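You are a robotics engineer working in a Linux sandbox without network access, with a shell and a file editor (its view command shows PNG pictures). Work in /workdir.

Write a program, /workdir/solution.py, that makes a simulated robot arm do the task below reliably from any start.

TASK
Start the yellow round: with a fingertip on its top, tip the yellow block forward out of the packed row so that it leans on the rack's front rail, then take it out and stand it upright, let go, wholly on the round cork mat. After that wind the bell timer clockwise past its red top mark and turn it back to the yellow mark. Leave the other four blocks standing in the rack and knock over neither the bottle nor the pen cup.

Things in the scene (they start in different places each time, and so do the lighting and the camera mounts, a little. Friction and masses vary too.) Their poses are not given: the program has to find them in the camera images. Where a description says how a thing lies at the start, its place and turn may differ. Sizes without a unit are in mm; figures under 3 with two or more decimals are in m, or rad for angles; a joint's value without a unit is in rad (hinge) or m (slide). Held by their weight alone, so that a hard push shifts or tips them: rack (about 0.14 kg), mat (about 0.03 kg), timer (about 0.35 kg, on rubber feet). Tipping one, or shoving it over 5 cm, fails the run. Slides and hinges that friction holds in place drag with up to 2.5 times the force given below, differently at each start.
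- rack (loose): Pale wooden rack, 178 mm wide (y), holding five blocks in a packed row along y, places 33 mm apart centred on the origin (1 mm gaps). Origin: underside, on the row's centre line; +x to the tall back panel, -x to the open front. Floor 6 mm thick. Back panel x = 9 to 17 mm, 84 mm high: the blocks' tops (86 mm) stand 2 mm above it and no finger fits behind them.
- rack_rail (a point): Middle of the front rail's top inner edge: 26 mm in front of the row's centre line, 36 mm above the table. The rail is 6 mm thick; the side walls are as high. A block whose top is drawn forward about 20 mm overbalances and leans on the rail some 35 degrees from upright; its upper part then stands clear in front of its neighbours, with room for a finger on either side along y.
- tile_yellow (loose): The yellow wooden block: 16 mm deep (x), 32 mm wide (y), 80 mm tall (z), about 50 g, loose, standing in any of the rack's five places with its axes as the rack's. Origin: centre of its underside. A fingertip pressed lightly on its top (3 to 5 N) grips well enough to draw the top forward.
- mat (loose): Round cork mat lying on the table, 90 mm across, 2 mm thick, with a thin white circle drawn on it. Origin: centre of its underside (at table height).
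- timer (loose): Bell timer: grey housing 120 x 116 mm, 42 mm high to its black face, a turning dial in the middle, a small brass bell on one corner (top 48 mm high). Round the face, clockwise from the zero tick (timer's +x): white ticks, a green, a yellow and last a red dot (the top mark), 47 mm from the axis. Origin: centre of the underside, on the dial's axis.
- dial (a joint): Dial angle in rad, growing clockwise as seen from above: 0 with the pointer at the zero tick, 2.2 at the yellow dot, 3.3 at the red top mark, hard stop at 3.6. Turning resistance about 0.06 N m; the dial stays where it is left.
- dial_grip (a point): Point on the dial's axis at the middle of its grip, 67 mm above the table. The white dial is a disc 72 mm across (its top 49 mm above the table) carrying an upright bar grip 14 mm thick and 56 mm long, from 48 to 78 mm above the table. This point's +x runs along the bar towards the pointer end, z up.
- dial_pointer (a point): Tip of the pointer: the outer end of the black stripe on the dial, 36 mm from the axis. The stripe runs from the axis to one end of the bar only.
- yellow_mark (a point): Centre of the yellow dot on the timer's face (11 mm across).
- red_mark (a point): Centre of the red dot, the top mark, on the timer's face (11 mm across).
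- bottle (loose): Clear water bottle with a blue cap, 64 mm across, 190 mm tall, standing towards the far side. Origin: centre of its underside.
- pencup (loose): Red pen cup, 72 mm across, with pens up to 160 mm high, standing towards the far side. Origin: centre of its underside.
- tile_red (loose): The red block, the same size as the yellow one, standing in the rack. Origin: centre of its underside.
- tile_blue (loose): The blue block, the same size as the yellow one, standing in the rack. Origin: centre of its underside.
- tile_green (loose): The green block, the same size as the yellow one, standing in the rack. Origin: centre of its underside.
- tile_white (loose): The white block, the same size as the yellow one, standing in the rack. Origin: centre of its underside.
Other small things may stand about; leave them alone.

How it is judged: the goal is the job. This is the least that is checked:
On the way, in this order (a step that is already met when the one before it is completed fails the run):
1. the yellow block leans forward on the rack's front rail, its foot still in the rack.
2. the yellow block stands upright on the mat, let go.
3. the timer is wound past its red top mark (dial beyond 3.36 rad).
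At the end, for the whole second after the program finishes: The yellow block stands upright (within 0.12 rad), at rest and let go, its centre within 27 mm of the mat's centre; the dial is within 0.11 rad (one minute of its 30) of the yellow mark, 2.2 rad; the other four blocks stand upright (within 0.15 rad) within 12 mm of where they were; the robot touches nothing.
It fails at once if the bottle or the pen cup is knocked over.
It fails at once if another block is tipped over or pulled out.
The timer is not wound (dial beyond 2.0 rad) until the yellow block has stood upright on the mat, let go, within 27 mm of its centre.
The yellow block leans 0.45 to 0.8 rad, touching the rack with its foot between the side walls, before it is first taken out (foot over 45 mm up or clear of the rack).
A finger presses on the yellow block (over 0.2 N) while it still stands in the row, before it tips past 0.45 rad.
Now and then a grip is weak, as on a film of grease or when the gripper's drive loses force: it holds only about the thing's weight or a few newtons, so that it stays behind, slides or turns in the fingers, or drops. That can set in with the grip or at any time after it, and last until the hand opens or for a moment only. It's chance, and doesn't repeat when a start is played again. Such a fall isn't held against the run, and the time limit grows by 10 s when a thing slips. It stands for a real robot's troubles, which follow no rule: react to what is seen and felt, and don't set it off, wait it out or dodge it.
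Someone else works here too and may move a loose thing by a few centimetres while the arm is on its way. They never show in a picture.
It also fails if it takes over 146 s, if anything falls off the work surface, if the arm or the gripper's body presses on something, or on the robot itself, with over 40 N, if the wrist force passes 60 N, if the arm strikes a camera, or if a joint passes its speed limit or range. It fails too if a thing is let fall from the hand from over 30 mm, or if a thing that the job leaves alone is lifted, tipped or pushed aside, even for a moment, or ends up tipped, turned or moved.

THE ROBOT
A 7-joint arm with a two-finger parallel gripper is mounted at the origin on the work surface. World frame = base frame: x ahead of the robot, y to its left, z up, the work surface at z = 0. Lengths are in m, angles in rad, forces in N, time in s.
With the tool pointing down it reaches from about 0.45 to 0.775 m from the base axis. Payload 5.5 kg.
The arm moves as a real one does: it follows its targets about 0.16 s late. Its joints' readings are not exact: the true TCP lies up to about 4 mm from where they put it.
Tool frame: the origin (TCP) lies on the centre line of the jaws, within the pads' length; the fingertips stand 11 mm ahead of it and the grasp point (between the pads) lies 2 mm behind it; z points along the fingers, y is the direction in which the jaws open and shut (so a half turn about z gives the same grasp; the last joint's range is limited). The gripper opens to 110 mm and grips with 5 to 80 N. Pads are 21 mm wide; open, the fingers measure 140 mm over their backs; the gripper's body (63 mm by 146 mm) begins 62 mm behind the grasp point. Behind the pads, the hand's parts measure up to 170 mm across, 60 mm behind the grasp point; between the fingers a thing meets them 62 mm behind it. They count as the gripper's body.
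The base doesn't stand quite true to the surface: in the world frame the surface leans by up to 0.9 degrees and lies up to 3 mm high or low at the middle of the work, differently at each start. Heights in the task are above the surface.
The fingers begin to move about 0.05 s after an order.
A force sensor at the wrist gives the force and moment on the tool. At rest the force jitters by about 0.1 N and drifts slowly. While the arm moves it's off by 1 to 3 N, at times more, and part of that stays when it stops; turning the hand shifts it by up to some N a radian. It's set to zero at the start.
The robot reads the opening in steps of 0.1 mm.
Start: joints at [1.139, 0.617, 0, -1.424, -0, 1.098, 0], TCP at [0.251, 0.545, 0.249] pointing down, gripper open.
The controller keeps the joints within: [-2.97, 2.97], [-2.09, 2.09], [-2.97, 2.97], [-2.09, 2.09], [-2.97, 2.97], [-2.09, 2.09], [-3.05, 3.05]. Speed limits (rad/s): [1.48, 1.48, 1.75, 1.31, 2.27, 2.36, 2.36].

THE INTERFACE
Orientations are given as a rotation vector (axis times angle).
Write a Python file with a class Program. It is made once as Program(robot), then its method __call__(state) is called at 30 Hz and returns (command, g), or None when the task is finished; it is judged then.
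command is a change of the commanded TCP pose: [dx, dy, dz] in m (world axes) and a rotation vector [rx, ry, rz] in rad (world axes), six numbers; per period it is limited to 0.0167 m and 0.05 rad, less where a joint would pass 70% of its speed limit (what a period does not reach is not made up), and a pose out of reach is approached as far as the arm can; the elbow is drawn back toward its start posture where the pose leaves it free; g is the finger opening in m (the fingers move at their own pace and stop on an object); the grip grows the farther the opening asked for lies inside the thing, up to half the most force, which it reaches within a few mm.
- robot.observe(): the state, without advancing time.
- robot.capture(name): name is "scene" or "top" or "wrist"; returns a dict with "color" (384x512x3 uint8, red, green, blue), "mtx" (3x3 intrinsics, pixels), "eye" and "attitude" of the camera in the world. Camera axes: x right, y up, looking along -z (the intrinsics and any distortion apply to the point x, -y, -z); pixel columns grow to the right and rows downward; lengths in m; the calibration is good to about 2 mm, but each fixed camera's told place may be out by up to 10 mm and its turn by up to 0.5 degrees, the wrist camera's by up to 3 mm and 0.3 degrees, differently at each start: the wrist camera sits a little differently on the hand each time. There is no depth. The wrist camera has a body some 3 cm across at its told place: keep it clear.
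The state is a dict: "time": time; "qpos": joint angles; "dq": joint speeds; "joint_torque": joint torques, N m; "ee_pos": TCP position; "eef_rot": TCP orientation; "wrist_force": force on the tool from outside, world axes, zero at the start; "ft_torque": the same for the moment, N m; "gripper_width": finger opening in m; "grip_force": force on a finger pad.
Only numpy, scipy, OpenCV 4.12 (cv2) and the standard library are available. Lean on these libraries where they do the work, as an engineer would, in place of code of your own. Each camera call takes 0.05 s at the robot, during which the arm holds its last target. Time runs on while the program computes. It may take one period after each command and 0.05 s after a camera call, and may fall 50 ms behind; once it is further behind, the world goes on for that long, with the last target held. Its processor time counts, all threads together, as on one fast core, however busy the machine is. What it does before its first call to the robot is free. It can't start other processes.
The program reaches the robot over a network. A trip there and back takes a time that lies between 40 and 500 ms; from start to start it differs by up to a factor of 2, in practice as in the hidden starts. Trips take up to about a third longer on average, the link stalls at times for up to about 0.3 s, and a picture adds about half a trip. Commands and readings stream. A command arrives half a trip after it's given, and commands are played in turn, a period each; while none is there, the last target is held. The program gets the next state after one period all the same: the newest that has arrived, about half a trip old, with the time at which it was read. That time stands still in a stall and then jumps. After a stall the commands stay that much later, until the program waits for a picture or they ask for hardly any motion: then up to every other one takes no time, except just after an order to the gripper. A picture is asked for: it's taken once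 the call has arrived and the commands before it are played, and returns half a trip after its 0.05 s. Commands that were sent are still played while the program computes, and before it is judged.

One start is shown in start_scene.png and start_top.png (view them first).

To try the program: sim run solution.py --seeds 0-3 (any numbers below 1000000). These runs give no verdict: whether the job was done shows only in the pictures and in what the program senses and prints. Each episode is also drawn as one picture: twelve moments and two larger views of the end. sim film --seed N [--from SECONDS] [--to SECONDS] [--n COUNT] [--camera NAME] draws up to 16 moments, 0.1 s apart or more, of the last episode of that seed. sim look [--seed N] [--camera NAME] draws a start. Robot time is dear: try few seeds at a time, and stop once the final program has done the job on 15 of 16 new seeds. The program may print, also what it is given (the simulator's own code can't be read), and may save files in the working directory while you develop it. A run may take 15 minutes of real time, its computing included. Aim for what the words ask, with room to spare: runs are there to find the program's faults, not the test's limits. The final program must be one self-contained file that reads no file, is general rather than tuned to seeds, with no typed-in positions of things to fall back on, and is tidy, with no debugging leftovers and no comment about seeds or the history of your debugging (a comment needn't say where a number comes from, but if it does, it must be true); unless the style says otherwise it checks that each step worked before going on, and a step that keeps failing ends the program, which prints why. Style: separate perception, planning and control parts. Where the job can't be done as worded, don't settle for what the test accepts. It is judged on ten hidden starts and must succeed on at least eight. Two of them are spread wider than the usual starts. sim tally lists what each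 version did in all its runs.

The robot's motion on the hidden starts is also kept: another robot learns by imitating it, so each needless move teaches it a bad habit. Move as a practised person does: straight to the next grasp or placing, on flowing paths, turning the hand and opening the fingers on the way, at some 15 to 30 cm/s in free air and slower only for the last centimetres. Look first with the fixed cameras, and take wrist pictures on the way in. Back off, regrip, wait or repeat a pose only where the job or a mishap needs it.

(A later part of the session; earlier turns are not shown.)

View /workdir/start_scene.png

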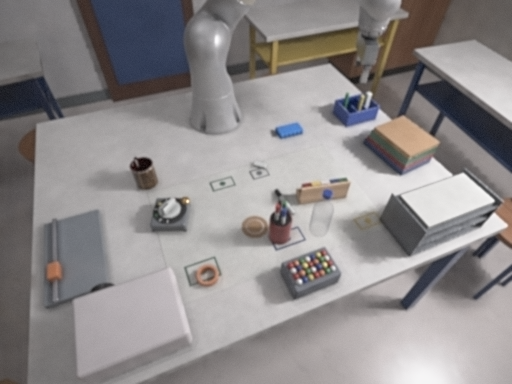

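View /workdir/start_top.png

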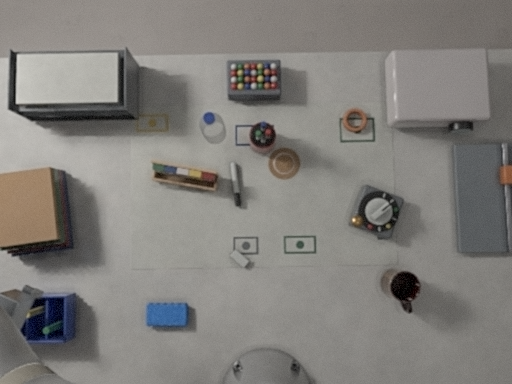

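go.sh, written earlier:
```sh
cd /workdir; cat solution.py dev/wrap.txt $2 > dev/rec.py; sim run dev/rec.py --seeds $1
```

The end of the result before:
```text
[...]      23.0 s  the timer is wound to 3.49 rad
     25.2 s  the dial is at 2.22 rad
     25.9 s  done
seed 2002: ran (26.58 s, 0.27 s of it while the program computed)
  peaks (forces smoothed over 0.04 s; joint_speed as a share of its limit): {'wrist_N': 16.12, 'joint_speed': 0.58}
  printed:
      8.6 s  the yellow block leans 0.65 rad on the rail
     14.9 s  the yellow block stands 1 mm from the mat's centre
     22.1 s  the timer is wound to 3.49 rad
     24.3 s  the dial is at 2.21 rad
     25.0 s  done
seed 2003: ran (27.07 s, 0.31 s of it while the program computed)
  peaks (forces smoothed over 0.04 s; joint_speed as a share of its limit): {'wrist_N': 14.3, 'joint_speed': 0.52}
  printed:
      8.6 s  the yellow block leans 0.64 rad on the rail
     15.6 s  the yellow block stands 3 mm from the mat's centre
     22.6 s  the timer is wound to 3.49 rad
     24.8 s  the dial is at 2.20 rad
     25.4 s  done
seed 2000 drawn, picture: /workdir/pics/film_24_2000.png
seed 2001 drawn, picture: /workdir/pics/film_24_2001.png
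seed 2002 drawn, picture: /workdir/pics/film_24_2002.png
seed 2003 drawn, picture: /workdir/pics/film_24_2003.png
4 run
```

```bash
cd /workdir; cat > dev/ends.py <<'E'
import sys,cv2,glob,numpy as np,os
ims=[]
for s in sys.argv[1:]:
    f=max(glob.glob(f'/workdir/pics/film_*_{s}.png'),key=os.path.getmtime);im=cv2.imread(f)[675:]
    im=np.hstack([cv2.resize(im[60:380,100:480],(404,340)),cv2.resize(im[60:330,700:1120],(529,340),interpolation=cv2.INTER_CUBIC)]);cv2.putText(im,s,(5,25),0,.8,(0,255,255),2);ims.append(im)
cv2.imwrite('/workdir/pics/ends.png',np.vstack([np.hstack(ims[i:i+2]) for i in range(0,len(ims),2)]))
E
python3 dev/ends.py 2000 2001 2002 2003; sim film --seed 2001 --from 5.5 --to 15.5 --n 16 --camera wrist; sim tally | tail -2
```

View /workdir/pics/ends.png

```text
picture: /workdir/pics/part_0_2001.png
version 7, dev/rec.py: 4 runs, on seeds 8-10,12; peak wrist force 16 N, highest fall 102 mm, largest shift of a thing to be left alone 0 mm
version 8, solution.py as it stands: 4 runs, on seeds 2000-2003; peak wrist force 21 N, highest fall 1 mm, largest shift of a thing to be left alone 0 mm
```

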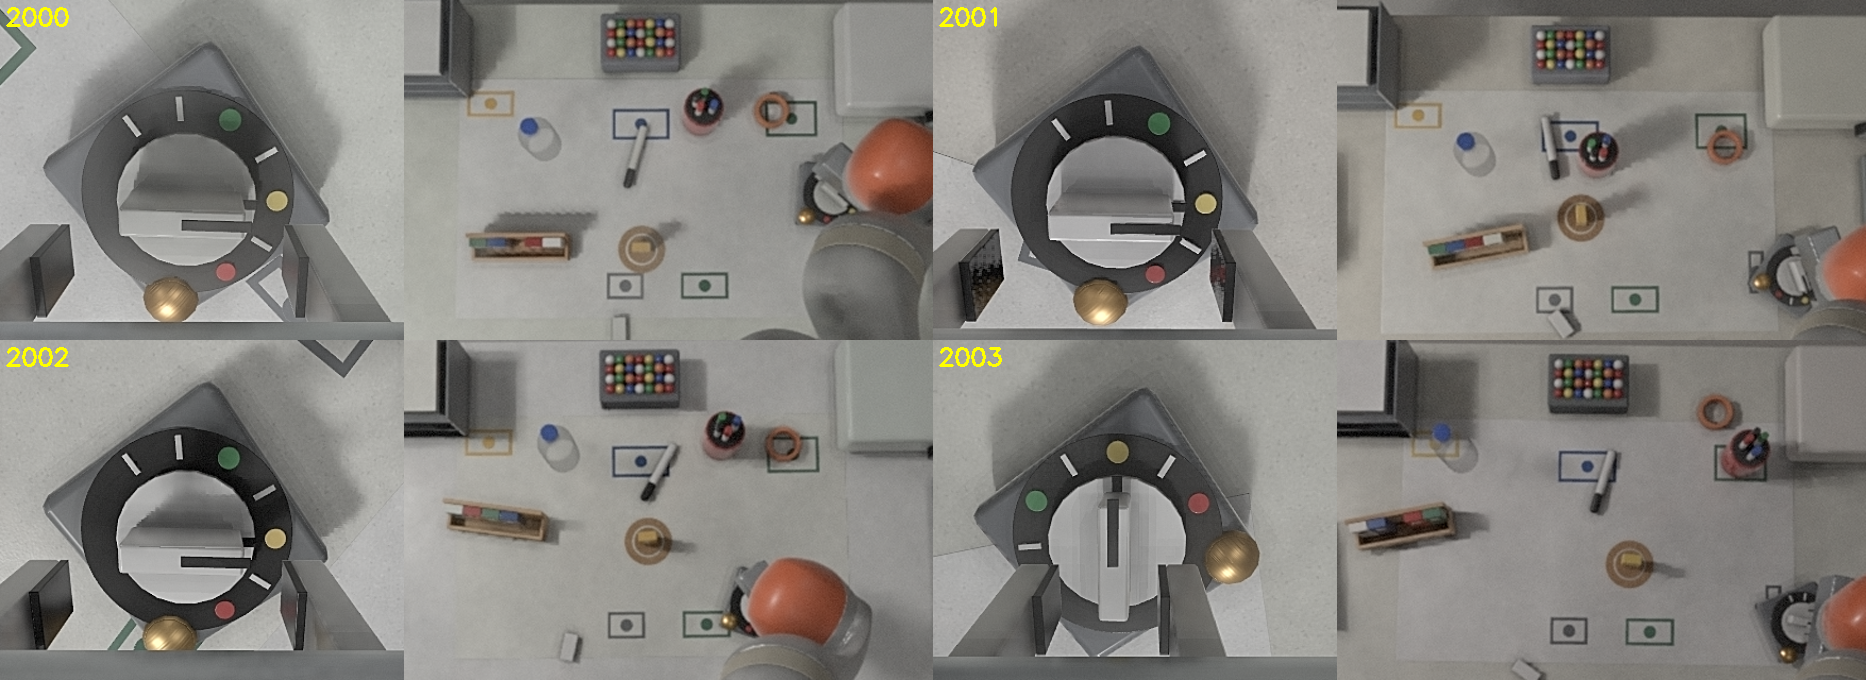

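```bash
cd /workdir/dev; cat > loosen.txt <<'E'
_Q=Program
class Program(_Q):
    t0=None
    def __call__(s,st):
        c=super().__call__(st)
        if c is None or s.t0 is None: return c
        if 25<=len(s.log)-s.t0<60 and c[1]<s.w: return c[0],s.w+.022
        return c
    def wind(s,g):
        if s.t0 is None: s.t0=len(s.log);s.w=g.width
        return (yield from super().wind(g))
E
sh go.sh 2002-2003 dev/loosen.txt
```

View /workdir/pics/part_0_2001.png

```text
seed 2002: ran (34.59 s, 0.24 s of it while the program computed)
  peaks (forces smoothed over 0.04 s; joint_speed as a share of its limit): {'wrist_N': 18.17, 'joint_speed': 0.58}
  printed:
      rack [ 0.5998  0.2865 -0.0031 -0.1354  0.013  -0.0087] slot -0.066 height -0.05 grip 3.6
      8.5 s  the yellow block leans 0.65 rad on the rail
      grasp [ 0.556  0.227  0.056 -0.145 -0.037 -0.002] force 20.4 0.0319
      mat [ 0.559   0.017  -0.0031] [ 0.5555  0.0087 -0.0015] held change [-0.0004  0.     -0.0014  0.0081  0.0127  0.0015] place [ 0.5543  0.0086  0.0634  0.0994  0.5872 -0.0017  0.056 ] block [0.5567 0.0089 0.04   0.14   0.0042 0.0093]
     14.9 s  the yellow block stands 1 mm from the mat's centre
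      timer True [ 0.439  -0.187   0.     -0.3416] 0.32 -> [ 0.4323 -0.1941  0.0015 -0.3173] 0.283 w 0.08 q7 -1.22
      timer True [ 0.4323 -0.1941  0.0015 -0.3173] 1.815 -> [ 0.4316 -0.1949  0.0007 -0.324 ] 1.018 w 0.08 q7 -0.09
     21.1 s  the dial is at 1.02 rad
      timer True [ 0.4316 -0.1949  0.0007 -0.324 ] 3.48 -> [ 0.4311 -0.1954  0.0012 -1.0702] 2.758 w 0.0557 q7 1.35
     25.9 s  the timer is wound to 2.76 rad
      timer True [ 0.4311 -0.1954  0.0012 -1.0702] 3.48 -> [ 0.4309 -0.1953  0.0012 -1.3743] 3.202 w 0.0557 q7 2.03
     27.3 s  the timer is wound to 3.20 rad
      timer True [ 0.4309 -0.1953  0.0012 -1.3743] 3.202 -> [ 0.4308 -0.195   0.0011 -1.3739] 3.193 w 0.08 q7 2.07
     28.1 s  the dial is at 3.19 rad
      timer True [ 0.4308 -0.195   0.0011 -1.3739] 3.48 -> [ 0.4309 -0.1947  0.0012 -1.3735] 3.502 w 0.0557 q7 2.44
     30.2 s  the timer is wound to 3.50 rad
      timer True [ 0.4309 -0.1947  0.0012 -1.3735] 2.2 -> [ 0.4312 -0.1942  0.0005 -1.3743] 2.198 w 0.08 q7 1.51
     32.3 s  the dial is at 2.20 rad
     33.0 s  done
    saved run 18 delay 0.47
seed 2003: ran (30.69 s, 0.07 s of it while the program computed)
  peaks (forces smoothed over 0.04 s; joint_speed as a share of its limit): {'wrist_N': 15.57, 'joint_speed': 0.5}
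  printed:
      rack [ 0.591   0.3587 -0.0081  0.2007 -0.0009 -0.0094] slot 0.0 height -0.12 grip 4.1
      8.5 s  the yellow block leans 0.64 rad on the rail
      grasp [ 0.555  0.352  0.051  0.204 -0.045 -0.007] force 40.0 0.0318
      mat [ 0.52   -0.055  -0.0081] [ 0.5242 -0.0603 -0.0049] held change [-0.0008 -0.0002 -0.0016  0.0065  0.0158 -0.0042] place [ 0.5235 -0.0603  0.0603 -0.0252  0.5842  0.0052  0.056 ] block [ 0.525  -0.0599  0.0361 -0.0118 -0.0048 -0.0071]
     15.3 s  the yellow block stands 1 mm from the mat's centre
      timer True [ 0.415  -0.364   0.      0.4184] 0.58 -> [ 0.42   -0.3675 -0.0037  0.4147] 0.54 w 0.0381 q7 -0.59
      timer True [ 0.42   -0.3675 -0.0037  0.4147] 2.118 -> [ 0.4202 -0.3677 -0.0028  0.3672] 1.604 w 0.08 q7 0.78
     21.8 s  the dial is at 1.60 rad
      timer True [ 0.4202 -0.3677 -0.0028  0.3672] 3.48 -> [ 0.42   -0.3679 -0.0026  0.3629] 3.494 w 0.0138 q7 2.1
     26.0 s  the timer is wound to 3.49 rad
      timer True [ 0.42   -0.3679 -0.0026  0.3629] 2.2 -> [ 0.4207 -0.3675 -0.0021  0.3667] 2.211 w 0.0379 q7 1.11
     28.4 s  the dial is at 2.21 rad
     29.1 s  done
    saved run 17 delay 0.49
seed 2002 drawn, picture: /workdir/pics/film_26_2002.png
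seed 2003 drawn, picture: /workdir/pics/film_26_2003.png
2 run
```

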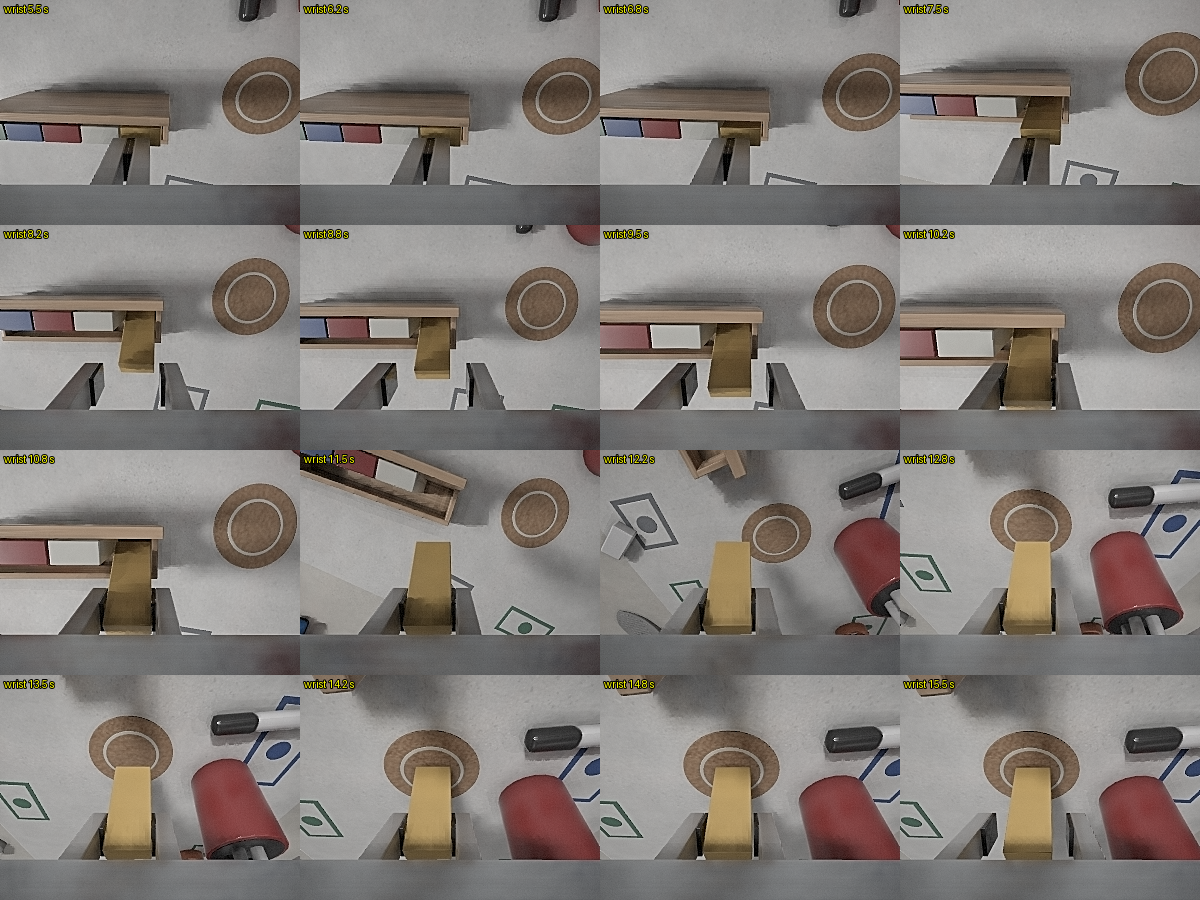

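```bash
cd /workdir && sim tally | tail -30; grep -n "DIAL_PRESS\|DIAL_STIFF\|unloaded" solution.py; cat dev/forces.py; cat dev/go.sh; cat dev/loosen.txt
```

```bash
cd /workdir && sed -n 1,520p solution.py
```

```bash
cd /workdir && sed -n 520,980p solution.py
```

```bash
cd /workdir && sed -n 980,1500p solution.py
```

```text
version 1, dev/cap.py: 2 runs, on seeds 0-1; peak wrist force 0 N, highest fall 0 mm, largest shift of a thing to be left alone 0 mm
version 2, dev/ex0.py: 1 runs, on seeds 0; peak wrist force 59 N, highest fall 0 mm, largest shift of a thing to be left alone 0 mm
version 3, dev/rec.py: 1 runs, on seeds 0; peak wrist force 10 N, highest fall 0 mm, largest shift of a thing to be left alone 0 mm
version 4, dev/rec.py: 4 runs, on seeds 1-4; peak wrist force 25 N, highest fall 20 mm, largest shift of a thing to be left alone 0 mm
version 5, dev/rec.py: 4 runs, on seeds 1,5-7; peak wrist force 21 N, highest fall 0 mm, largest shift of a thing to be left alone 0 mm
version 6, dev/rec.py: 4 runs, on seeds 8-11; peak wrist force 14 N, highest fall 106 mm, largest shift of a thing to be left alone 4 mm
version 7, dev/rec.py: 4 runs, on seeds 8-10,12; peak wrist force 16 N, highest fall 102 mm, largest shift of a thing to be left alone 0 mm
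version 8, solution.py as it stands: 4 runs, on seeds 2000-2003; peak wrist force 21 N, highest fall 1 mm, largest shift of a thing to be left alone 0 mm
version 9, dev/rec.py: 2 runs, on seeds 2002-2003; peak wrist force 18 N, highest fall 0 mm, largest shift of a thing to be left alone 0 mm
1001:DIAL_PRESS, DIAL_STIFFNESS = 9., 25000.         # bearing down keeps the timer's feet from slipping
1132:        self.unloaded = 0.      # the vertical wrist force before the dial was gripped
1415:        self.unloaded = arm.state['wrist_force'][2]
1428:        yield arm.command(raised(arm.target, -.7 * DIAL_PRESS / DIAL_STIFFNESS))
1438:            excess = arm.state['wrist_force'][2] - self.unloaded - DIAL_PRESS
1439:            return .5 * excess / DIAL_STIFFNESS / arm.delay
from lib import *
for i in map(int,sys.argv[1:]):
    log,pics=pickle.load(open(f'/workdir/data/run_{i}.pkl','rb'))
    cuts=[p[3] for p in pics[2:]]+[len(log)]
    print(i,' '.join(f"[{log[a][0]['time']:.1f}s {max(np.linalg.norm(l[0]['wrist_force']) for l in log[a:b+1]):.0f}N]" for a,b in zip(cuts,cuts[1:])))
cd /workdir; cat solution.py dev/wrap.txt $2 > dev/rec.py; sim run dev/rec.py --seeds $1
_Q=Program
class Program(_Q):
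    t0=None
    def __call__(s,st):
        c=super().__call__(st)
        if c is None or s.t0 is None: return c
        if 25<=len(s.log)-s.t0<60 and c[1]<s.w: return c[0],s.w+.022
        return c
    def wind(s,g):
        if s.t0 is None: s.t0=len(s.log);s.w=g.width
        return (yield from super().wind(g))
```

```text
"""Tip the yellow block out of its rack, stand it on the cork mat, then set the bell timer.

The file has four parts: geometry, perception (pictures to poses), planning (poses to paths)
and control (paths to commands, and the job's steps with their checks).

A frame is a 4x4 matrix and a pose is [x, y, z, yaw, pitch, roll]. The hand's frame sits at the
TCP with z up the hand and x towards the wrist camera. A block's frame sits at its centre.
"""
import itertools
from dataclasses import dataclass
from operator import itemgetter

import cv2
import numpy as np
from scipy.optimize import least_squares
from scipy.spatial.transform import Rotation

# ============================================================================ geometry

PERIOD = 1 / 30
UP = np.array([0., 0., 1.])

TOOL_TO_HAND = np.diag([-1., 1., -1.])
FINGERTIP, GRASP_POINT = -.011, .002            # heights in the hand's frame
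PAD_HALF_WIDTH, FINGER_THICKNESS, FINGER_ROOT = .0105, .015, .062

BLOCK_HALF = np.array([.008, .016, .040])
SLOTS = .033 * np.arange(-2, 3)
RACK_FLOOR, ROW_TOP, RAIL_TOP, PANEL_TOP, RACK_HALF_WIDTH = .006, .086, .036, .084, .089
RAIL_FRONT, RAIL_BACK, PANEL_FRONT, PANEL_BACK = -.032, -.026, .009, .017
LEAN = .64
MAT_RADIUS, MAT_TOP = .045, .002
FACE_TOP, DISC_TOP, BAR_TOP = .0425, .049, .078
DISC_RADIUS, MARK_RADIUS, BAR_THICKNESS, BAR_LENGTH = .036, .047, .014, .056
DOTS = {'green': 1.1, 'yellow': 2.2, 'red': 3.3}
TICKS = (0., .55, 1.65, 2.75)

CORNERS = np.array(list(itertools.product((-1., 1.), repeat=3)))


def frame(x=0., y=0., z=0., yaw=0., pitch=0., roll=0.):
    """Frames from coordinates, which are broadcast against each other."""
    pose = np.stack(np.broadcast_arrays(x, y, z, yaw, pitch, roll), -1).astype(float)
    flat = pose.reshape(-1, 6)
    out = np.tile(np.eye(4), (len(flat), 1, 1))
    out[:, :3, :3] = Rotation.from_euler('ZYX', flat[:, 3:]).as_matrix()
    out[:, :3, 3] = flat[:, :3]
    return out.reshape(pose.shape[:-1] + (4, 4))


def frame_of(pose):
    return frame(*np.moveaxis(np.asarray(pose)[..., :6], -1, 0))


def pose_of(f):
    """The pose of a frame, with the yaw within half a turn of its bearing from the base."""
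    yaw, pitch, roll = Rotation.from_matrix(f[:3, :3]).as_euler('ZYX')
    bearing = np.arctan2(f[1, 3], f[0, 3])
    return np.r_[f[:3, 3], bearing + wrap(yaw - bearing), pitch, roll]


def wrap(angle):
    return (angle + np.pi) % (2 * np.pi) - np.pi


def origin(f):
    return f[..., :3, 3]


def heading(f):
    return np.arctan2(f[1, 0], f[0, 0])


def moved(f, offset):
    """Frames shifted along the world's axes."""
    out = f.copy()
    out[..., :3, 3] += offset
    return out


def separation(a, b):
    """The distance and the angle between two frames."""
    return np.linalg.norm(origin(a) - origin(b)), Rotation.from_matrix(a[:3, :3].T @ b[:3, :3]).magnitude()


def to_world(f, points):
    return np.asarray(points) @ np.swapaxes(f[..., :3, :3], -1, -2) + f[..., None, :3, 3]


def to_local(f, points):
    return (points - f[..., None, :3, 3]) @ f[..., :3, :3]


@dataclass
class Box:
    frame: np.ndarray
    half: np.ndarray

    @classmethod
    def between(cls, parent, low, high):
        low, high = np.minimum(low, high), np.maximum(low, high)
        return cls(parent @ frame(*(low + high) / 2), (high - low) / 2)

    def distance(self, points):
        over = np.abs(to_local(self.frame, points)) - self.half
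        return np.linalg.norm(np.maximum(over, 0), axis=-1) + np.minimum(over.max(-1), 0)

    def hit(self, eye, rays):
        """The multiple of each ray at which it enters the box; infinite where it misses."""
        start = to_local(self.frame, eye[None])
        step = 1 / (rays @ self.frame[..., :3, :3] + 1e-12)
        middle, spread = -start * step, self.half * np.abs(step)
        near, far = (middle - spread).max(-1), (middle + spread).min(-1)
        return np.where((near < far) & (far > 0), near, np.inf)

    def surface(self, spacing):
        axes = [np.linspace(-1, 1, int(np.ceil(2 * h / spacing)) + 1) for h in self.half]
        grid = np.stack(np.meshgrid(*axes), -1).reshape(-1, 3)
        return to_world(self.frame, grid[np.abs(grid).max(1) == 1] * self.half)


@dataclass
class Post:
    """An upright cylinder standing on the table."""
    centre: np.ndarray
    radius: float
    height: float

    def distance(self, points):
        out = np.linalg.norm(points[..., :2] - self.centre[:2], axis=-1) - self.radius
        up = points[..., 2] - self.height
        return np.hypot(np.maximum(out, 0), np.maximum(up, 0)) + np.minimum(np.maximum(out, up), 0)


def finger_boxes(hand, opening):
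    return [Box.between(hand, [-PAD_HALF_WIDTH, side * opening / 2, FINGERTIP],
                        [PAD_HALF_WIDTH, side * (opening / 2 + FINGER_THICKNESS), FINGER_ROOT])
            for side in (-1, 1)]


@dataclass
class Rack:
    frame: np.ndarray
    slots: dict             # colour -> y in the rack's frame; the white block takes the spare slot

    def yellow_at(self, lean):
        """The yellow block's frame, tipped forward by `lean`. Past LEAN its foot rides up the panel."""
        x = np.minimum(-BLOCK_HALF[0] + .008 * lean, PANEL_FRONT - 2 * BLOCK_HALF[0] * np.cos(lean))
        z = np.maximum(RACK_FLOOR, RAIL_TOP - (x - RAIL_BACK) / np.tan(np.maximum(lean, .1)))
        return self.frame @ frame(x, self.slots['yellow'], z, pitch=-lean) @ frame(BLOCK_HALF[0], 0, BLOCK_HALF[2])

    def lean_of(self, block):
        """How far a block leans forward, or None if its foot isn't in the rack."""
        local = np.linalg.inv(self.frame) @ block
        axis = local[:3, 2] * np.sign(local[2, 2])
        x, y, z = origin(local) - BLOCK_HALF[2] * axis
        inside = RAIL_FRONT < x < PANEL_BACK and abs(y) < RACK_HALF_WIDTH and z < RAIL_TOP + .01
        return np.arctan2(-axis[0], axis[2]) if inside else None

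    def boxes(self):
        """The back panel, the front rail and the row on either side of the yellow block's slot."""
        gap, end = self.slots['yellow'], RACK_HALF_WIDTH
        spans = [([PANEL_FRONT, -end, 0], [PANEL_BACK, end, PANEL_TOP]),
                 ([RAIL_FRONT, -end, 0], [RAIL_BACK, end, RAIL_TOP])]
        for side in (-1, 1):
            spans.append(([RAIL_FRONT, side * (end - .006), 0], [PANEL_FRONT, side * end, RAIL_TOP]))
            if side * gap < SLOTS[-1] - .01:
                spans.append(([-BLOCK_HALF[0], gap + side * .017, 0],
                              [BLOCK_HALF[0], side * (SLOTS[-1] + BLOCK_HALF[1]), ROW_TOP]))
        return [Box.between(self.frame, *span) for span in spans]


@dataclass
class Timer:
    frame: np.ndarray
    dial: float

    def bar_heading(self):
        return heading(self.frame) - self.dial

    def boxes(self):
        return [Box.between(self.frame, [-.062, -.062, 0], [.062, .062, DISC_TOP]),
                Box.between(self.frame @ frame(yaw=-self.dial), [-BAR_LENGTH / 2, -BAR_THICKNESS / 2, 0],
                            [BAR_LENGTH / 2, BAR_THICKNESS / 2, BAR_TOP])]


@dataclass
class Scene:
    """What is known of the things on the table."""
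    rack: Rack
    mat: np.ndarray
    timer: Timer
    bottle: np.ndarray
    cup: np.ndarray

    def boxes(self):
        return self.rack.boxes() + self.timer.boxes()


class Failure(Exception):
    """A step that can't be done; it ends the program."""


# ============================================================================ perception

WORK_AREA = (.60, 0.), (.32, .52)               # centre and half sizes of the region searched
FAR_SIDE = (.71, 0.), (.20, .42)
NEARBY = (.09, .09)
# Each colour's direction in the plane of log(red / green) and log(green / blue), and how much
# straying from it counts against a pixel. Yellow's lies on the far side from wood's.
HUES = {'yellow': (1.57, .8), 'red': (.03, 1.5), 'blue': (-2.1, 1.5), 'green': (2.55, 1.5), 'wood': (.8, 1.)}
ROW_COLOURS = ('yellow', 'red', 'blue', 'green')
YELLOW_LEVEL = .11
LOOSE = (.004, .004, .004, .08, .08, .08)       # how far a block's six coordinates may be from a guess
SNUG = (.002, .002, .002, .02, .015, .015)
GOOD_MATCH, FAIR_MATCH = .8, .58


class View:
    """A picture with its camera's pose, and its colours relative to the table's grey."""

    def __init__(self, shot):
        self.rgb = shot['color'].astype(np.float32)
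        self.focal, self.centre = np.diag(shot['mtx'])[:2], shot['mtx'][:2, 2]
        self.camera = np.eye(4)
        self.camera[:3, :3] = Rotation.from_rotvec(shot['attitude']).as_matrix() * [1, -1, -1]
        self.camera[:3, 3] = shot['eye']
        self.hand = None
        self.screens = []       # parts of the hand that hide things
        log = np.log(cv2.GaussianBlur(self.rgb, (0, 0), .7) + 10)
        some = log[::6, ::6].reshape(-1, 3)
        red, green, blue = cv2.split(log - np.median(some[some.sum(1) > np.median(some.sum(1))], 0))
        self.light = (red + green + blue) / 3
        self.chroma = red - green, green - blue

    @property
    def eye(self):
        return origin(self.camera)

    def project(self, points):
        local = (points - self.eye) @ self.camera[:3, :3]
        return local[..., :2] / np.maximum(local[..., 2:], 1e-3) * self.focal + self.centre

    def rays(self, pixels):
        flat = (pixels - self.centre) / self.focal
        return np.concatenate([flat, np.ones_like(flat[..., :1])], -1) @ self.camera[:3, :3].T

    def depth(self, rays, boxes=()):
        """The multiple of each ray at which it meets the hand or one of the boxes."""
        depth = np.full(rays.shape[:-1], np.inf)
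        for box in (*self.screens, *boxes):
            depth = np.minimum(depth, box.hit(self.eye, rays))
        return depth

    def sees(self, points, boxes=()):
        pixels = self.project(points)
        inside = ((pixels > 3) & (pixels < np.array(self.light.shape[::-1]) - 4)).all(-1)
        return inside & (self.depth(points - self.eye, boxes) > .995)

    def hue(self, name):
        """How strongly each pixel shows the named colour."""
        angle, strictness = HUES[name]
        cos, sin = np.float32([np.cos(angle), np.sin(angle)])
        a, b = self.chroma
        return a * cos + b * sin - strictness * np.abs(b * cos - a * sin)

    def share(self, name, full=.12):
        """The same, from 0 to 1."""
        return np.tanh(np.maximum(self.hue(name), 0) / full)

    def sample(self, image, points):
        """The image's values at a two-dimensional array of world points."""
        return read_pixels(image, self.project(points))


def read_pixels(image, pixels):
    return cv2.remap(image, pixels.astype(np.float32), None, cv2.INTER_LINEAR)


# ---- coarse searches

GRID = .003


def level_grid(area, height):
    xs, ys = [np.arange(-half, half + GRID / 2, GRID) + middle for middle, half in zip(*area)]
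    return np.stack(np.meshgrid(xs, ys, [height], indexing='ij'), -1)[:, :, 0]


def match_rings(view, area, height, terms, avoid=()):
    """The best centre, and its score, for a round pattern on a level plane.

    `terms` pairs images with rings of (inner radius, outer radius, weight)."""
    grid = level_grid(area, height)
    radius = GRID * np.hypot(*np.mgrid[-20:21, -20:21])
    score = np.zeros(grid.shape[:2], np.float32)
    for image, rings in terms:
        masks = [(weight, (radius >= inner) & (radius < outer)) for inner, outer, weight in rings]
        kernel = sum(weight * mask / mask.sum() for weight, mask in masks)
        score += cv2.filter2D(view.sample(image, grid), -1, kernel.astype(np.float32))
    for box in avoid:
        score[box.distance(grid) < .025] = -1
    best = np.unravel_index(score.argmax(), score.shape)
    return grid[best] * [1, 1, 0], score[best]


def find_rack(view, area):
    """Try rows of blocks through each yellow spot and keep the one whose colours fit best."""
    grid = level_grid(area, ROW_TOP)
    yellow = cv2.blur(view.sample(view.hue('yellow'), grid), (9, 5))
    peaks = np.flatnonzero(yellow == cv2.dilate(yellow, np.ones((9, 9), np.uint8)))
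    spots = grid.reshape(-1, 3)[peaks[np.argsort(-yellow.flat[peaks])[:8]]]
    spot, yaw, slot = [a.ravel() for a in np.meshgrid(range(len(spots)), np.arange(-1.2, 1.2, .04), range(5))]
    racks = frame(spots[spot, 0], spots[spot, 1], 0, yaw) @ frame(y=-SLOTS[slot])

    tops = [[0, y + dy, ROW_TOP] for y in SLOTS for dy in (-.008, 0, .008)]
    colours = view.sample(np.dstack([view.share(c) for c in ROW_COLOURS]), to_world(racks, tops))
    colours = colours.reshape(-1, 5, 3, 4).mean(2)
    orders = np.array(list(itertools.permutations(range(5), 4)))
    fit = np.where(orders[:, 0] == slot[:, None], colours[:, orders, range(4)].sum(2), 0)
    rims = [[x, y, z] for x, z in ((RAIL_FRONT + .003, RAIL_TOP), (PANEL_BACK - .004, PANEL_TOP))
            for y in np.linspace(-.08, .08, 11)]
    wood = view.sample(view.share('wood'), to_world(racks, rims)).mean(1)
    best = np.argmax(fit.max(1) + 3 * wood)
    if fit[best].max() < 2.:
        return None
    return Rack(racks[best], dict(zip(ROW_COLOURS, SLOTS[orders[fit[best].argmax()]])))


def find_mat(view, area, rack):
    """A cork-coloured disc; the ring left out is its white circle."""
    cork = view.share('wood', .15), [(0, .022, .5), (.032, .043, .5), (.048, .058, -.8)]
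    centre, score = match_rings(view, area, MAT_TOP, [cork], rack.boxes())
    return centre if score > .25 else None


def find_bottle(view):
    cap = view.share('blue', .3), [(0, .013, 1), (.019, .03, -1)]
    centre, score = match_rings(view, FAR_SIDE, .185, [cap])
    return centre if score > .2 else None


def find_cup(view):
    rim = view.share('red', .1), [(.031, .039, 1), (.048, .058, -.7)]
    not_orange = view.share('wood'), [(0, .036, -.8)]
    hollow = np.clip(view.light, -1, 0), [(0, .03, -.7), (.048, .058, .7)]
    centre, score = match_rings(view, FAR_SIDE, .095, [rim, not_orange, hollow])
    return centre if score > .2 else None


def find_timer(view, area):
    """A light disc in a dark ring, with its turn from the marks and its dial from the stripe."""
    face = np.clip(view.light, -1.2, 0), [(0, .033, 1), (.04, .054, -1)]
    centre, score = match_rings(view, area, (FACE_TOP + DISC_TOP) / 2, [face])
    if score < .3:
        return None
    housing = turn_to_marks(view, frame(*centre))
    return Timer(housing, find_pointer(view, housing))


def mark_frames(angles):
    return frame(z=FACE_TOP, yaw=-np.asarray(angles)) @ frame(x=MARK_RADIUS)


def turn_to_marks(view, housing):
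    """The timer's frame, turned so that its dots and ticks lie where they are seen."""
    turned = housing @ frame(yaw=np.arange(-np.pi, np.pi, .02))
    patch = [[x, y, 0] for x in (-.003, 0, .003) for y in (-.003, 0, .003)]

    def seen(image, angles, spots):
        points = to_world(turned, to_world(mark_frames(angles), spots).reshape(-1, 3))
        return (view.sample(image, points) * view.sees(points)).mean(1)

    score = sum(seen(view.share(colour, .3), [angle], patch) for colour, angle in DOTS.items())
    score += seen(np.clip(view.light + .9, 0, 1), TICKS, patch[1::3])
    return turned[score.argmax()]


def find_pointer(view, housing):
    """The dial angle at which a dark stripe lies between two light ones on top of the bar."""
    angles = np.arange(-1.2, 2 * np.pi - 1.2, .02)
    bars = housing @ frame(z=BAR_TOP, yaw=-angles)
    left, stripe, right = [
        view.sample(view.light, to_world(bars, [[x, y, 0] for x in np.linspace(.005, .024, 10)]))
        for y in (.0048, 0, -.0048)]
    return angles[((left + right) / 2 - stripe).mean(1).argmax()]


def survey(view):
    """The scene, roughly, from the top camera (None if incomplete) and the names of things not found."""
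    rack = find_rack(view, WORK_AREA)
    found = {'rack': rack, 'mat': rack and find_mat(view, WORK_AREA, rack),
             'timer': find_timer(view, WORK_AREA), 'bottle': find_bottle(view), 'cup': find_cup(view)}
    missing = [name for name, thing in found.items() if thing is None]
    return None if missing else Scene(**found), missing


# ---- fine fits of outlines

def line(a, b, inner, count=8):
    """Outline samples: rows of a point, the edge's direction and a point on the inner side."""
    a, b = np.array(a, float), np.array(b, float)
    return np.array([[a + t * (b - a), b - a, inner] for t in np.linspace(.12, .88, count)])


def circle(centre, radius, count):
    angle = np.linspace(0, 2 * np.pi, count, endpoint=False)
    out = radius * np.c_[np.cos(angle), np.sin(angle), np.zeros(count)]
    return np.stack([centre + out, np.cross(UP, out), np.tile(centre, (count, 1))], 1)


def rectangle(x0, x1, y0, y1, z, count=6):
    corners = [[x0, y0, z], [x1, y0, z], [x1, y1, z], [x0, y1, z]]
    inner = np.mean(corners, 0)
    return np.vstack([line(a, b, inner, count) for a, b in zip(corners, corners[1:] + corners[:1])])


def find_edges(view, f, outline, image, reach, boxes):
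    """Look across each visible outline sample for an edge: (model points, pixels, normals).

    In a one-channel image an edge is a drop outwards, in a colour image any change."""
    outline = outline[view.sees(to_world(f, outline[:, 0]), boxes)]
    if not len(outline):
        return np.empty((0, 3)), np.empty((0, 2)), np.empty((0, 2))
    points, along, inner = outline.transpose(1, 0, 2)
    at, ahead, inside = [view.project(to_world(f, p)) for p in (points, points + .01 * along, inner)]
    normal = (ahead - at)[:, ::-1] * [1, -1]
    normal /= np.linalg.norm(normal, axis=1, keepdims=True) + 1e-12
    normal *= np.where(((at - inside) * normal).sum(1, keepdims=True) < 0, -1, 1)
    steps = np.arange(-reach - .75, reach + .76, .125)
    profile = read_pixels(cv2.GaussianBlur(image, (0, 0), .7), at[:, None] + normal[:, None] * steps[:, None])
    drop = profile[:, :-12] - profile[:, 12:]
    strength = drop if drop.ndim == 2 else np.linalg.norm(drop, axis=2)
    peak = strength.argmax(1)
    good = (strength.max(1) > .25 * np.median(strength.max(1))) & (peak > 0) & (peak < strength.shape[1] - 1)
    return points[good], (at + normal * steps[6:-6][peak, None])[good], normal[good]


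def fit_outlines(view, guess, spread, passes, boxes=()):
    """Move a frame until its outlines lie on the picture's edges.

    `spread` is how far each of the six coordinates may be expected to be off. Each pass is a
    search reach in pixels and a list of (outline, image). Returns the frame and the number of
    samples that end up on an edge."""
    offset, matches = np.zeros(6), 0
    for reach, parts in passes:
        current = guess @ frame(*offset * spread)
        points, pixels, normals = map(np.vstack, zip(*[
            find_edges(view, current, outline, image, reach, boxes) for outline, image in parts]))
        if len(points) < 8:
            return current, 0

        def misses(offsets):
            model = to_world(guess @ frame_of(offsets * spread), points)
            return np.concatenate([((view.project(model) - pixels) * normals).sum(-1), .7 * offsets], -1)

        def slopes(offset):
            values = misses(offset + np.vstack([np.zeros(6), 1e-4 * np.eye(6)]))
            return (values[1:] - values[0]).T / 1e-4

        def loss(z):
            """Cauchy's loss for the edges, which may be false, and a square one for the guess."""
            rho = np.array([np.log1p(z), 1 / (1 + z), -1 / (1 + z) ** 2])
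            rho[:, -6:] = z[-6:], np.ones(6), np.zeros(6)
            return rho

        result = least_squares(misses, offset, slopes, loss=loss, f_scale=reach / 3, max_nfev=12)
        offset, matches = result.x, int((np.abs(result.fun[:-6]) < 1).sum())
    return guess @ frame(*offset * spread), matches


class WristCamera:
    """Corrects the wrist camera's told pose by where it sees the pads of the open hand."""

    def __init__(self, shot, hand, opening):
        view = View(shot)
        self.hand_in_camera = np.linalg.inv(view.camera) @ hand
        edges = []
        for side in (-1, 1):
            x, y, z = PAD_HALF_WIDTH, side * opening / 2, FINGERTIP
            inner = [0, y + side * .002, GRASP_POINT]
            edges += [line([-x, y, z], [x, y, z], inner), line([-x, y, z], [-x, y, z + .02], inner),
                      line([x, y, z], [x, y + side * .0033, z], inner, 5)]
        pads = [(np.vstack(edges), -view.rgb.mean(2))]
        seen, matches = fit_outlines(view, hand, np.array([.003, .003, .003, .004, .001, .001]),
                                     [(12, pads), (5, pads), (2, pads)])
        if matches < 20:
            raise Failure("the wrist camera doesn't see the pads")
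        self.correction = np.linalg.inv(view.camera) @ hand @ np.linalg.inv(seen) @ view.camera

    def view(self, shot, opening):
        view = View(shot)
        view.hand = view.camera @ self.hand_in_camera
        view.camera = view.camera @ self.correction
        palm = Box.between(view.hand, [-.2, -.2, FINGER_ROOT], [.022, .2, FINGER_ROOT + .01])
        view.screens = [palm] + [Box(b.frame, b.half + .0012) for b in finger_boxes(view.hand, opening)]
        return view


def measure_rack(view, guess):
    """The rack's exact frame from the blocks' tops and its wooden parts, or None."""
    x, y, inner = *BLOCK_HALF[:2], [0, 0, RAIL_TOP]
    tops = [(rectangle(-x, x, at - y, at + y, ROW_TOP, 4), view.hue(colour)) for colour, at in guess.slots.items()]
    ends = np.vstack([line([x0, wall, z0], [x1, wall, z1], inner, 10)
                      for wall in (-RACK_HALF_WIDTH, RACK_HALF_WIDTH)
                      for x0, z0, x1, z1 in ((PANEL_FRONT, PANEL_TOP, PANEL_BACK, PANEL_TOP),
                                             (PANEL_BACK, 0, PANEL_BACK, PANEL_TOP),
                                             (RAIL_FRONT, RAIL_TOP, RAIL_FRONT + .008, RAIL_TOP))])
    lengths = np.vstack([line([at, -RACK_HALF_WIDTH, z], [at, RACK_HALF_WIDTH, z], inner, 16)
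                         for at, z in ((PANEL_BACK, PANEL_TOP), (RAIL_FRONT, RAIL_TOP), (-x, ROW_TOP))])
    sides = np.vstack([line([-x, at + side, ROW_TOP], [x, at + side, ROW_TOP], [0, at, ROW_TOP], 3)
                       for at in SLOTS for side in (-y, y) if abs(at + side) < SLOTS[-1]])
    coloured = tops + [(ends, view.share('wood', .2))]
    rough, _ = fit_outlines(view, guess.frame, np.array([.01, .01, .008, .05, .002, .004]),
                            [(12, coloured), (7, coloured), (4, coloured)])
    rack = Rack(rough, guess.slots)
    solids = [Box(b.frame, b.half - .001) for b in (*rack.boxes(), Box(rack.yellow_at(0), BLOCK_HALF))]
    sharp = [(ends, view.rgb), (lengths, view.rgb), (sides, view.rgb.mean(2))]
    exact, matches = fit_outlines(view, rough, np.array([.003, .003, .003, .02, .007, .007]),
                                  [(4, sharp), (2, sharp)], solids)
```

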